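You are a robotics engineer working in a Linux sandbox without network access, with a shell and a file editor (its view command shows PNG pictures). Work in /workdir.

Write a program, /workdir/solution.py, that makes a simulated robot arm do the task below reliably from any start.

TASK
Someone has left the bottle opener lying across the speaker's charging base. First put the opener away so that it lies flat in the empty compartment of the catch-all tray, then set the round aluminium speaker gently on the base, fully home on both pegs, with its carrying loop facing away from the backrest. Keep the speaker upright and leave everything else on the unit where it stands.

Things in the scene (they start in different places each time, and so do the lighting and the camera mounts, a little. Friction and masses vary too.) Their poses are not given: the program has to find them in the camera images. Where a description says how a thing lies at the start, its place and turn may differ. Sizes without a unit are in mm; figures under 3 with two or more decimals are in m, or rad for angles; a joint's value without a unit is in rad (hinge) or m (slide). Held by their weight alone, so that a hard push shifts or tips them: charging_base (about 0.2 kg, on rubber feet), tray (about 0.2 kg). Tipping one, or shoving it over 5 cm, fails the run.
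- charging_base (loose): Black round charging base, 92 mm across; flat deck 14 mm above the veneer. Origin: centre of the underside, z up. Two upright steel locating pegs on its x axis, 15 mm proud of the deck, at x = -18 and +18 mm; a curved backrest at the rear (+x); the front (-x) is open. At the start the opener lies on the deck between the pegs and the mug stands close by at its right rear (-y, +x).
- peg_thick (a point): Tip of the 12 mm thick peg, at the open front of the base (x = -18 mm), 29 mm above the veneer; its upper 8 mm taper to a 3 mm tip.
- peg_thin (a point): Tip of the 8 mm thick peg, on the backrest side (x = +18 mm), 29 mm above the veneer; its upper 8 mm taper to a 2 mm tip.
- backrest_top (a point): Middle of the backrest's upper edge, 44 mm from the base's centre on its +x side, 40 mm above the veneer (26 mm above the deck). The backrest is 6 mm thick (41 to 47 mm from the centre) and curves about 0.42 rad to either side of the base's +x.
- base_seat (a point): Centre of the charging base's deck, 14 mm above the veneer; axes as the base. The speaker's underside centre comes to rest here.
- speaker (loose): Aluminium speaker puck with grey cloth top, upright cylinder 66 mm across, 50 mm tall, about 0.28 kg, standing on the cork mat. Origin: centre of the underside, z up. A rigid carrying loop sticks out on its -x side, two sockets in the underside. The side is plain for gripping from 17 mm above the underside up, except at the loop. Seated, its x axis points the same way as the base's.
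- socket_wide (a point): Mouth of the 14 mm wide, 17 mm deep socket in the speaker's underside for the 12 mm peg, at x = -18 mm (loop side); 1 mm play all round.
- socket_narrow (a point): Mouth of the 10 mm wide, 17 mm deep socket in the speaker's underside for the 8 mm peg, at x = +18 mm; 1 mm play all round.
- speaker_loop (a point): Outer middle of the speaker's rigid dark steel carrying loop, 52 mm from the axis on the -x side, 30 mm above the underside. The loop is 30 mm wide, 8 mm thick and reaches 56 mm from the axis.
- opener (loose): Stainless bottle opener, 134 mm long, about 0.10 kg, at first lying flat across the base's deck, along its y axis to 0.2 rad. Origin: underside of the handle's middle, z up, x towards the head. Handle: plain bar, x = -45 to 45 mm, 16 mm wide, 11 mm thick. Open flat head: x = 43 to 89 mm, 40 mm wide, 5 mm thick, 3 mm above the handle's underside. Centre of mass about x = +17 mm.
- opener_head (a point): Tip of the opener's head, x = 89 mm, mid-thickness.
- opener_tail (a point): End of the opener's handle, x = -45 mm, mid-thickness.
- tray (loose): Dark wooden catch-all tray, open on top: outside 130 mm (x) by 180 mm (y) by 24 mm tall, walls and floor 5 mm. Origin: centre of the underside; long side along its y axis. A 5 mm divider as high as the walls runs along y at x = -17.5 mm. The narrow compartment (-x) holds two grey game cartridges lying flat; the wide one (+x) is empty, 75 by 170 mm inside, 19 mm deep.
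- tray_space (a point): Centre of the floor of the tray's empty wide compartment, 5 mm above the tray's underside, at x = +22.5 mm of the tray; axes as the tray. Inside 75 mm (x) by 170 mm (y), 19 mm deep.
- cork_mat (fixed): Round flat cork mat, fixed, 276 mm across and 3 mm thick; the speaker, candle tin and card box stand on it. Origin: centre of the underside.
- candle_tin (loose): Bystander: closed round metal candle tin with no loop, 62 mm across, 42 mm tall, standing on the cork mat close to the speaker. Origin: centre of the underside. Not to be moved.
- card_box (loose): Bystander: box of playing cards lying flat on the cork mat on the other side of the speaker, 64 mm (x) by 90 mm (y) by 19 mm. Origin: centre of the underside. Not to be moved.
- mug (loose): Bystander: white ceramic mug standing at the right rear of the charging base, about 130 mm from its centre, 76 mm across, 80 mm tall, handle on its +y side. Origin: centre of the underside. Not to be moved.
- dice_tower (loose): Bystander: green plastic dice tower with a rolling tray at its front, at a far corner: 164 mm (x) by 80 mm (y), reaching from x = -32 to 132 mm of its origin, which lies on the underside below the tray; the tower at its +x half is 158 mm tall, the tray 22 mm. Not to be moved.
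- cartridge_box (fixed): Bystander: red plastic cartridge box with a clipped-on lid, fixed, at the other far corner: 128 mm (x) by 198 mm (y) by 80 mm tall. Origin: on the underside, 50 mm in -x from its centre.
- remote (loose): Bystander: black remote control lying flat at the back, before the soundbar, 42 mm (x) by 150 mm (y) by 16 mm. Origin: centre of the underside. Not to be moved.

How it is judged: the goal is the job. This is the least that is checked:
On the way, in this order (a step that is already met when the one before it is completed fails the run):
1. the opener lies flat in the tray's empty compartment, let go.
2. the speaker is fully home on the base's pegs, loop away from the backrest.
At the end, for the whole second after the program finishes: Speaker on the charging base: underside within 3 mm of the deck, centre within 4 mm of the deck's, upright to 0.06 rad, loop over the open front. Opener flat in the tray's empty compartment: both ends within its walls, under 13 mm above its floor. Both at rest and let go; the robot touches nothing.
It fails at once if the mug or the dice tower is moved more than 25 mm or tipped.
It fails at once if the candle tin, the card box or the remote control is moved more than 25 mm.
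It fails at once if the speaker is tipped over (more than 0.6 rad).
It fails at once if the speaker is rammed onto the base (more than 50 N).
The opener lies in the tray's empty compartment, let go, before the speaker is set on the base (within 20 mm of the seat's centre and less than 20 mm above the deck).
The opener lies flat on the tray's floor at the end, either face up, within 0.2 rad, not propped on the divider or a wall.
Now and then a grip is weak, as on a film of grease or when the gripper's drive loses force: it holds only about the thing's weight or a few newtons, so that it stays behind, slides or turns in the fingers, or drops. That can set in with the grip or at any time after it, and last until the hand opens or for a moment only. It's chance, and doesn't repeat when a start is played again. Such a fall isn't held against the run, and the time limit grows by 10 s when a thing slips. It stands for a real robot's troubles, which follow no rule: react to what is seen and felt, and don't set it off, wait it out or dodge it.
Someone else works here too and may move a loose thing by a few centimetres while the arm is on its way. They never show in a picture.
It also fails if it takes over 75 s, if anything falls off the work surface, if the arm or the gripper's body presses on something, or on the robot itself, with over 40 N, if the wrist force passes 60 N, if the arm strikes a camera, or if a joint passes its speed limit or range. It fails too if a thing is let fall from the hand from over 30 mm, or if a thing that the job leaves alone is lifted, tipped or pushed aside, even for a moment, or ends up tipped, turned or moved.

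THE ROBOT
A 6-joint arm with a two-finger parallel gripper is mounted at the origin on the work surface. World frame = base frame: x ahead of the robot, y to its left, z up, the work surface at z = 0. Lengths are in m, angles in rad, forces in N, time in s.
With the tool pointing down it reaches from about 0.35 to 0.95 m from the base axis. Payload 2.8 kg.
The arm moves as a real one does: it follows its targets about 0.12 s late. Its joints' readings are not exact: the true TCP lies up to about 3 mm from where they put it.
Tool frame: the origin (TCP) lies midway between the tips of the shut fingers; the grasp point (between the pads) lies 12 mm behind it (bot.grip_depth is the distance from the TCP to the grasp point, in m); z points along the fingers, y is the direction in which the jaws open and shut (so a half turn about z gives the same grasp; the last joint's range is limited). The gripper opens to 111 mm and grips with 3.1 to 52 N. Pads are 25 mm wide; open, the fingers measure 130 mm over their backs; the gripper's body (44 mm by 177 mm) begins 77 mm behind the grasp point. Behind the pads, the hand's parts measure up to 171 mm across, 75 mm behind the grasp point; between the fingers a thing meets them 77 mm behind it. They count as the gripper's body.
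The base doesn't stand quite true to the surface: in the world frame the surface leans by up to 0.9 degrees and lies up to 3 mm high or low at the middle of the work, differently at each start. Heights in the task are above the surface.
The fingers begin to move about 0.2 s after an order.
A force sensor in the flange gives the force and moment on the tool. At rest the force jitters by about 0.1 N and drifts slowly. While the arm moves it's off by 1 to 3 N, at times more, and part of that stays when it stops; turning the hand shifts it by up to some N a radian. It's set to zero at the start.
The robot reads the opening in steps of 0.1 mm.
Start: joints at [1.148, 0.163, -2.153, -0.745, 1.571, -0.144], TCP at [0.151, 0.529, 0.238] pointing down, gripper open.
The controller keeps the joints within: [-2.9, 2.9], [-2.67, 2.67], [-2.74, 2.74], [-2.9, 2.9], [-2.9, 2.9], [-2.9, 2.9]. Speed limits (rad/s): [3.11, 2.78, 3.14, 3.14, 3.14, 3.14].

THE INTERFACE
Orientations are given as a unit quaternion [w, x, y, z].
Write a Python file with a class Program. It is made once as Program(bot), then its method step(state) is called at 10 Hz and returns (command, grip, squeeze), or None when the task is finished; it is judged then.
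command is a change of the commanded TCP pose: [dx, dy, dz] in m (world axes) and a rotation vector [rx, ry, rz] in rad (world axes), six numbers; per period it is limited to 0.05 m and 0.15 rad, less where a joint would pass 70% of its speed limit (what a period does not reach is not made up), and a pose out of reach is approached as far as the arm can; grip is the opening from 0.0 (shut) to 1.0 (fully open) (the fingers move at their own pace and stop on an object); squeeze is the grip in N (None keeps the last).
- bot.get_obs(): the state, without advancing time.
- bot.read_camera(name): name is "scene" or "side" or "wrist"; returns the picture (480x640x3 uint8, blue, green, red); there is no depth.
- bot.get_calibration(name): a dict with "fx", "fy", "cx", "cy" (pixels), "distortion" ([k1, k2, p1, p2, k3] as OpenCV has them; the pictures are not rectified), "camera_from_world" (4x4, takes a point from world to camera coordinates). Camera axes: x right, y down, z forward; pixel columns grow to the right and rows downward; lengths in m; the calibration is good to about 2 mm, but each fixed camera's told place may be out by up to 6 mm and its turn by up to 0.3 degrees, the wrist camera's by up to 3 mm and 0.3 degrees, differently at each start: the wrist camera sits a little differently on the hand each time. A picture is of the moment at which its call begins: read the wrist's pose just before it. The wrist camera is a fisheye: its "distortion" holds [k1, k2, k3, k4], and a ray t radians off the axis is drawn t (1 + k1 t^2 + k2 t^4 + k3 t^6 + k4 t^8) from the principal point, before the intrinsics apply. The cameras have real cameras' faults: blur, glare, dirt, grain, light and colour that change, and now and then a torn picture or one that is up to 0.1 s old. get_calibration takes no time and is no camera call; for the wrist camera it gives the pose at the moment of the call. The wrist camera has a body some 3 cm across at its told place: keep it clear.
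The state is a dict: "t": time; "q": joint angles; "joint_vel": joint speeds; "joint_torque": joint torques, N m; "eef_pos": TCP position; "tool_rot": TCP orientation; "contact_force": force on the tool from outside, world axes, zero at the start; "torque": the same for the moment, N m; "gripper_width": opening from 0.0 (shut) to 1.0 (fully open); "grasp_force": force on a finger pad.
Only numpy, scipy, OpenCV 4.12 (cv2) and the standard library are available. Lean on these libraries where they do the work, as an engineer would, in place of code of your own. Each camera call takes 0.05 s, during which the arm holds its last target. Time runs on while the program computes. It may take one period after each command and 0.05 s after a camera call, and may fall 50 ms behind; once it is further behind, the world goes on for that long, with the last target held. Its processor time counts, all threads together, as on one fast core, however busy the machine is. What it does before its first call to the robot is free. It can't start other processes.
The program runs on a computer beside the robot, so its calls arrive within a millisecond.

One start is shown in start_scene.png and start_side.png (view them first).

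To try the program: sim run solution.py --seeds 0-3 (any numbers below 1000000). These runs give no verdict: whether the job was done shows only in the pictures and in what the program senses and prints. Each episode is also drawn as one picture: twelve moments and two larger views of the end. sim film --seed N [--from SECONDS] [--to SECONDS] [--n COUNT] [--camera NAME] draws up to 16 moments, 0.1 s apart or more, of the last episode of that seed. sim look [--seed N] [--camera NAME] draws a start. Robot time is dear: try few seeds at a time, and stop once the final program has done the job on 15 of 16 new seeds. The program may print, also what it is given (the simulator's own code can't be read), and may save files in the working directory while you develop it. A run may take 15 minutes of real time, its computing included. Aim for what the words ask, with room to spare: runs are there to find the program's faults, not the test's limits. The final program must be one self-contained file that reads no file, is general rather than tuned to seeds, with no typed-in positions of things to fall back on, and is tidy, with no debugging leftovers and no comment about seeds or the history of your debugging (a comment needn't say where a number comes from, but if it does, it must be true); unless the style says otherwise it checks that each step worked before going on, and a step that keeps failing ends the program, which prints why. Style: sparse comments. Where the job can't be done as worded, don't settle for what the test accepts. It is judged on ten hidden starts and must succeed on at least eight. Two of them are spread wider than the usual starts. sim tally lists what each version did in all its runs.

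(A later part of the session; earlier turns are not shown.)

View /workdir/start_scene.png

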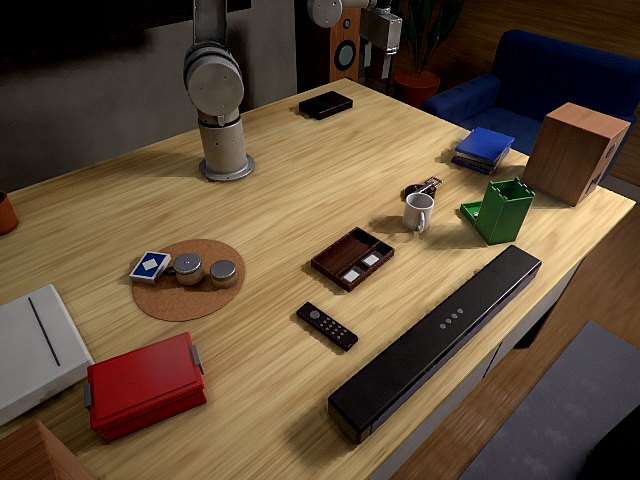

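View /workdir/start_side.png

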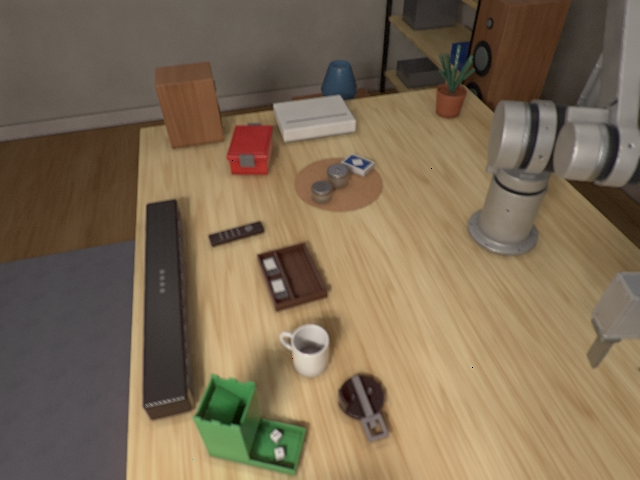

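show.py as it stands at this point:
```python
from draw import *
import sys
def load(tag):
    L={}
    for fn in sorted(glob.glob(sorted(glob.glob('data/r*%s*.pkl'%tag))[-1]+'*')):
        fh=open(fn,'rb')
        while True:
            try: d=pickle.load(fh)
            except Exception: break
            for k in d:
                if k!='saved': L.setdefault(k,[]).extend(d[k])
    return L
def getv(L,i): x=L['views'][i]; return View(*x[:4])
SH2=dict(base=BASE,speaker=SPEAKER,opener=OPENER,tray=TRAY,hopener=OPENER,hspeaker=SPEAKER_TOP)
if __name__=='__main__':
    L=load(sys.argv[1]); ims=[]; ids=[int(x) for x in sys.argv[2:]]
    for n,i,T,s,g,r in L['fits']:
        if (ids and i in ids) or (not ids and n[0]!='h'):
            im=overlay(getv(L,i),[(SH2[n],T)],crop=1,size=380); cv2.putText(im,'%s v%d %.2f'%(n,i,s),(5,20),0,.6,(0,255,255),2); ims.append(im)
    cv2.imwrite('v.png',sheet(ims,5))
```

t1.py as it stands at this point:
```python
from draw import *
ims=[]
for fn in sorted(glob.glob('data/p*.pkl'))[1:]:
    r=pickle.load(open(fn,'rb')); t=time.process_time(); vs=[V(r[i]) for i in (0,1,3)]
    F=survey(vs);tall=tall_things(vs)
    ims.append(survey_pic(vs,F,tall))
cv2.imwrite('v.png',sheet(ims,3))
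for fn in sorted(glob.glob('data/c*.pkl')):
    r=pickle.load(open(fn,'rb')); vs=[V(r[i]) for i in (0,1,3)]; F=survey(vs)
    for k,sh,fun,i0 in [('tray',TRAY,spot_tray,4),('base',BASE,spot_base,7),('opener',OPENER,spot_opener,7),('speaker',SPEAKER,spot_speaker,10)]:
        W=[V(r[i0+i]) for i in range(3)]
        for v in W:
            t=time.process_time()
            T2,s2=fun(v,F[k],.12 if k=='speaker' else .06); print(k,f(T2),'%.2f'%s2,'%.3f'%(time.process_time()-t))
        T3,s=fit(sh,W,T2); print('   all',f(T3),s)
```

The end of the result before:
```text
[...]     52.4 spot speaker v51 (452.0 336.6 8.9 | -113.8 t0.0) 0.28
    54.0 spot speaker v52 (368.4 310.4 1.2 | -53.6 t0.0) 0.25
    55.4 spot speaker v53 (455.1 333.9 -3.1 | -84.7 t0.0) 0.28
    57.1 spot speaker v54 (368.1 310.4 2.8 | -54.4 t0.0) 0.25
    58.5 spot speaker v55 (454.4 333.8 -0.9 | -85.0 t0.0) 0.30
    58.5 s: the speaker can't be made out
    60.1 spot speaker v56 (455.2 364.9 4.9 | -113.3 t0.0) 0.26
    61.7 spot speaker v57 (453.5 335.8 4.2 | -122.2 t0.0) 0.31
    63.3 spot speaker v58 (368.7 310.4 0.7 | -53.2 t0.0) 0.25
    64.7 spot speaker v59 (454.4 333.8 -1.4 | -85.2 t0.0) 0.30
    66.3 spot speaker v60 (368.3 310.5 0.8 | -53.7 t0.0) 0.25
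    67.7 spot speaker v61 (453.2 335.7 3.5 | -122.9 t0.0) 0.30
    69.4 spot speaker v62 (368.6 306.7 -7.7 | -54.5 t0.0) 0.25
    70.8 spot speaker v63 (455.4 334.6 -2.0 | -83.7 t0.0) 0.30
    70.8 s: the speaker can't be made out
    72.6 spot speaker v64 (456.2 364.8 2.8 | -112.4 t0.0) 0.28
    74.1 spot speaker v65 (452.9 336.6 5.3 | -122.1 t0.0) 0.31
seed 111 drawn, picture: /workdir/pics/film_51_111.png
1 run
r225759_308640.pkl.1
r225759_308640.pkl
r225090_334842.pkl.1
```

```bash
cd /workdir && sed -n 345,392p control.py; cat draw.py; python3 show.py 225759 32 33 34 35 39; python3 - <<'E'
from show import *
L=load('225759')
cv2.imwrite('w.png',np.vstack([np.hstack([L['views'][i][0] for i in (32,33)]),np.hstack([L['views'][i][0] for i in (34,35)])]))
E
```

View /workdir/v.png

View /workdir/w.png

```text
        self.sighted.add(name)
        return True

    def find(self, name, centre, yaw_for, reach=0.07):
        """Look at a thing from straight above its `centre`, with the hand at yaw_for()."""
        for _ in range(4):
            xy, yaw = apply(self.things[name], centre)[:2], yaw_for()
            yield from self.travel(self.above(xy, 0.105, yaw))
            view = self.arm.view()
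            if not self.sight(name, view, reach):
                yield from self.search_widely(name)
            elif np.linalg.norm(apply(self.things[name], centre)[:2] - xy) < 0.04 and abs(wrap(yaw_for() - yaw)) < 0.3:
                return view
            reach = 0.05
        raise Setback(f"the {name} can't be made out")

    def search_widely(self, name):
        xy = self.things[name][:2, 3]
        yield from self.travel(self.above(xy, 0.2, heading(*xy)))
        self.things[name] = pose(*xy, 5 * MM, yaw_of(self.things[name]))
        self.sight(name, self.arm.view(), 0.2)

    def confirm(self, name, shape, views, **freedom):
        """Refine a thing's pose over views whose last is fresh; it must not have moved since the first."""
        before = self.things[name]
        now, score = fit(shape, views[-1:], before, dz=2 * MM, turn=0.02)
        if score < 0.35 or gap(now, before) > 4 * MM:
            return False
        self.things[name] = fit(shape, views, before, windows=(3, 2, 2), **freedom)[0]
        return True

    # -- moving and carrying

    def travel(self, goal):
        arm, discs = self.arm, self.discs()
        tallest = discs[clearances(goal[:2], discs) < 0.075, 3].max(initial=0)
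        goal = np.r_[goal[:2], max(goal[2], tallest + MARGIN), goal[3]]
        way = plan(arm.target, goal, discs, radius=0.08, lowest=0.07, hang=0, shy=2)
        for target in timed(way, 0.45, PERIOD):
            yield from arm.send(target)
        yield from arm.settle()

    def holding(self):
        return self.arm.width > self.arm.load.width - 4 * MM

    def check_grip(self):
        if self.arm.weak():
            raise Setback(f"the grip on the {self.arm.load.name} has gone weak")
from vision import *
import pickle,glob,time
np.set_printoptions(suppress=True,precision=1,linewidth=200)
def V(r): return View(r[3],r[2],hand_pose(r[1]) if r[0]=='wrist' else None)
def f(T): return '(%.1f %.1f %.1f | %.1f t%.1f)'%(*(T[:3,3]*1e3),np.degrees(yaw_of(T)),np.degrees(tilt_of(T)))
def overlay(v,items,S=3,crop=None,size=440):
    im=v.image; im=np.uint8(255*np.clip(im/np.percentile(im[100:380,160:480],99),0,1)**.7)
    im=cv2.resize(im,None,fx=S,fy=S,interpolation=cv2.INTER_CUBIC)
    for sh,T in items:
        P,ok=sh.seen_from(apply(np.linalg.inv(T),v.eye)); W=apply(T,P); ok&=v.sees(W)
        uv=(v.project(W)+.5)*S-.5
        for p in uv[ok]: cv2.circle(im,tuple(int(x) for x in np.rint(p*8)),8,(0,255,0),-1,cv2.LINE_AA,3)
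    if crop:
        c=(uv.max(0)+uv.min(0))/2; h=int(max(np.ptp(uv,axis=0).max()*.6,60)); im=cv2.resize(cv2.getRectSubPix(im,(2*h,2*h),(float(c[0]),float(c[1]))),(size,size),interpolation=cv2.INTER_AREA)
    return im
def sheet(ims,n):
    while len(ims)%n: ims.append(ims[0]*0)
    return np.vstack([np.hstack(ims[i:i+n]) for i in range(0,len(ims),n)])
SH=dict(base=BASE_DISC,speaker=SPEAKER,tin=TIN,mug=MUG,opener=OPENER,tray=TRAY_OUTLINE,mat=MAT,cards=CARDS,remote=REMOTE)
def survey_pic(vs,F,tall):
    im=overlay(vs[2],[(SH[k],T) for k,T in F.items()]+[(Shape(arc(20,5,0,12,x=22)),F['tray'])],S=1)
    for d in tall: cv2.circle(im,tuple(int(x) for x in vs[2].project(np.array([d[0],d[1],d[3]]))),1,(255,0,255) if d[3]>.1 else (255,255,0),-1)
    return im[40:380]
```

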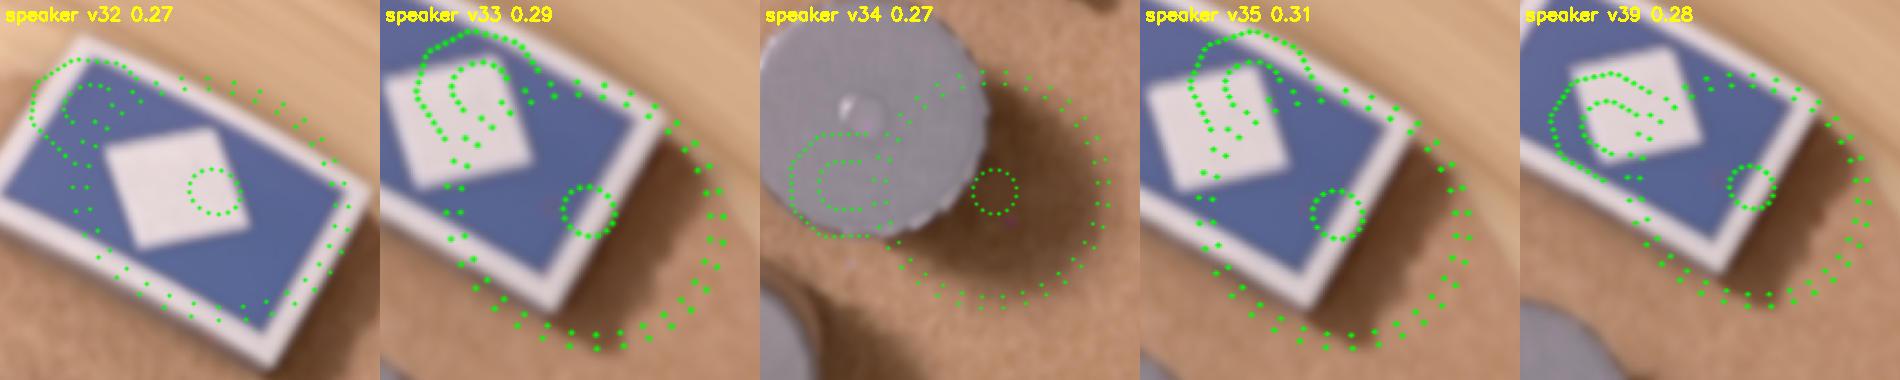

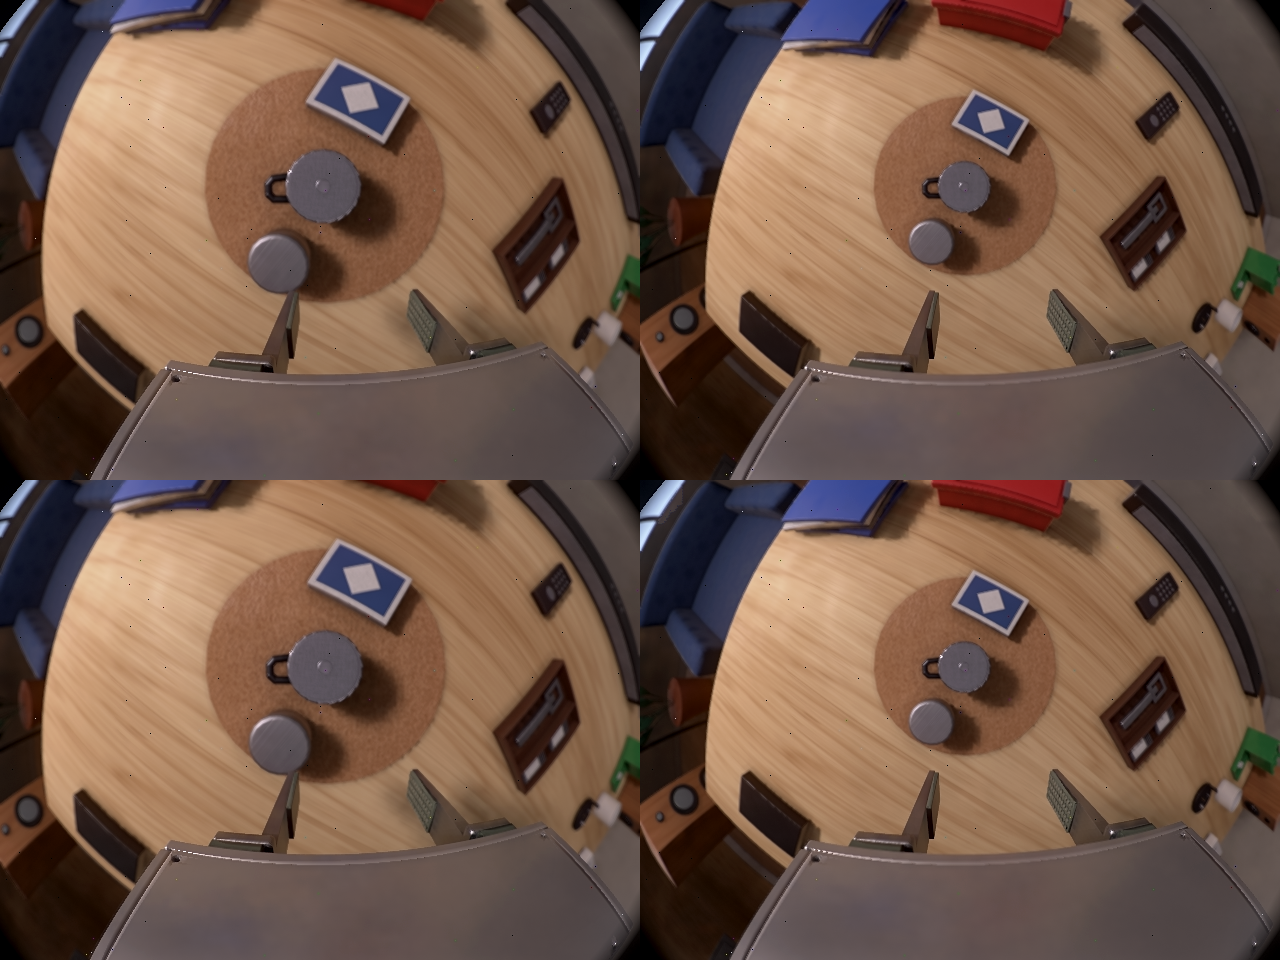

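```bash
cd /workdir && ls data | wc -l; du -sh data; cat > t1.py <<'E'
from show import *
L=load('225759'); ims=[]
OUT=Shape(arc(32.5,50,0,32))
for n,i,T,s,g,r in L['fits']:
    if n=='speaker' and i<37:
        v=getv(L,i); print(i,f(g),r,[(f(T),round(s,2)) for T,s in search(OUT,[v],g[:2,3],r,g[2,3],count=3)])
        print('   ',[(f(T),round(s,2)) for T,s in search(SPEAKER_TOP,[v],g[:2,3],r,g[2,3],count=6)])
        c=search(OUT,[v],g[:2,3],.02,g[2,3])[0][0]
        T,s=spot_speaker(v,c,.003); print('   ',f(T),s,agreement(SPEAKER_TOP,v,T),agreement(LOOP,v,T),agreement(OUT,v,T))
        ims.append(overlay(v,[(SPEAKER,T)],crop=1,size=380))
cv2.imwrite('v.png',sheet(ims,5))
E
python3 t1.py; ls *.py
```

View /workdir/v.png

```text
46
1.2G	data
32 (364.0 351.0 3.0 | 0.0 t0.0) 0.12 [('(364.0 349.5 3.0 | 0.0 t0.0)', np.float32(0.83)), ('(286.0 349.5 3.0 | 0.0 t0.0)', np.float32(0.61)), ('(368.5 310.5 3.0 | 0.0 t0.0)', np.float32(0.53))]
    [('(368.5 309.0 3.0 | 0.0 t0.0)', np.float32(0.43)), ('(290.5 319.5 3.0 | 0.0 t0.0)', np.float32(0.38)), ('(457.0 366.0 3.0 | 0.0 t0.0)', np.float32(0.36)), ('(451.0 334.5 3.0 | 0.0 t0.0)', np.float32(0.36)), ('(365.5 351.0 3.0 | 0.0 t0.0)', np.float32(0.31)), ('(427.0 406.5 3.0 | 0.0 t0.0)', np.float32(0.25))]
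    (364.9 350.8 1.7 | -54.6 t0.0) 0.49504993366145217 0.4298340071325793 0.48367549524390124 0.7168404888194708
33 (364.0 351.0 5.0 | 0.0 t0.0) 0.2 [('(364.0 349.5 5.0 | 0.0 t0.0)', np.float32(0.8)), ('(281.5 345.0 5.0 | 0.0 t0.0)', np.float32(0.7)), ('(455.5 348.0 5.0 | 0.0 t0.0)', np.float32(0.57))]
    [('(368.5 307.5 5.0 | 0.0 t0.0)', np.float32(0.41)), ('(284.5 318.0 5.0 | 0.0 t0.0)', np.float32(0.38)), ('(452.5 334.5 5.0 | 0.0 t0.0)', np.float32(0.34)), ('(460.0 366.0 5.0 | 0.0 t0.0)', np.float32(0.32)), ('(482.5 339.0 5.0 | 0.0 t0.0)', np.float32(0.24)), ('(563.5 540.0 5.0 | 0.0 t0.0)', np.float32(0.23))]
    (365.1 350.7 0.6 | -54.1 t0.0) 0.47626737202865344 0.4228609957301753 0.5593055919007908 0.7487877713684132
34 (364.0 351.0 5.0 | 0.0 t0.0) 0.05 [('(364.0 349.5 5.0 | 0.0 t0.0)', np.float32(0.82)), ('(368.5 310.5 5.0 | 0.0 t0.0)', np.float32(0.53)), ('(338.5 358.5 5.0 | 0.0 t0.0)', np.float32(0.28))]
    [('(368.5 309.0 5.0 | 0.0 t0.0)', np.float32(0.43)), ('(365.5 351.0 5.0 | 0.0 t0.0)', np.float32(0.28)), ('(340.0 360.0 5.0 | 0.0 t0.0)', np.float32(0.2)), ('(325.0 307.5 5.0 | 0.0 t0.0)', np.float32(0.17)), ('(359.5 384.0 5.0 | 0.0 t0.0)', np.float32(0.16)), ('(391.0 382.5 5.0 | 0.0 t0.0)', np.float32(0.16))]
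    (364.9 350.5 2.6 | -50.5 t0.0) 0.4770186719215208 0.4018922045448493 0.5067340453193175 0.7015663895755528
35 (364.0 351.0 5.0 | 0.0 t0.0) 0.2 [('(364.0 349.5 5.0 | 0.0 t0.0)', np.float32(0.79)), ('(281.5 345.0 5.0 | 0.0 t0.0)', np.float32(0.68)), ('(455.5 349.5 5.0 | 0.0 t0.0)', np.float32(0.55))]
    [('(368.5 307.5 5.0 | 0.0 t0.0)', np.float32(0.41)), ('(284.5 318.0 5.0 | 0.0 t0.0)', np.float32(0.37)), ('(452.5 334.5 5.0 | 0.0 t0.0)', np.float32(0.34)), ('(448.0 379.5 5.0 | 0.0 t0.0)', np.float32(0.33)), ('(482.5 339.0 5.0 | 0.0 t0.0)', np.float32(0.25)), ('(562.0 538.5 5.0 | 0.0 t0.0)', np.float32(0.22))]
    (364.9 350.9 -0.4 | -50.1 t0.0) 0.49396148699099107 0.4422337035587015 0.5490538097178055 0.7878056868758035
36 (364.0 351.0 5.0 | 0.0 t0.0) 0.05 [('(364.0 349.5 5.0 | 0.0 t0.0)', np.float32(0.83)), ('(368.5 310.5 5.0 | 0.0 t0.0)', np.float32(0.54)), ('(338.5 358.5 5.0 | 0.0 t0.0)', np.float32(0.28))]
    [('(368.5 309.0 5.0 | 0.0 t0.0)', np.float32(0.43)), ('(365.5 351.0 5.0 | 0.0 t0.0)', np.float32(0.31)), ('(340.0 360.0 5.0 | 0.0 t0.0)', np.float32(0.2)), ('(325.0 306.0 5.0 | 0.0 t0.0)', np.float32(0.16)), ('(359.5 384.0 5.0 | 0.0 t0.0)', np.float32(0.16)), ('(391.0 382.5 5.0 | 0.0 t0.0)', np.float32(0.15))]
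    (364.9 350.4 1.5 | -53.9 t0.0) 0.48752322596271686 0.40895132419652125 0.5102898796761597 0.7064102845567293
control.py
det.py
dev.py
dev_drop.py
dev_turn.py
draw.py
ends.py
hooks.py
inj_drop.py
inj_turn.py
k.py
lib.py
probe.py
probe2.py
show.py
solution.py
st.py
t1.py
t10.py
t2.py
t3.py
t4.py
t5.py
t6.py
t7.py
t8.py
t9.py
vision.py
```

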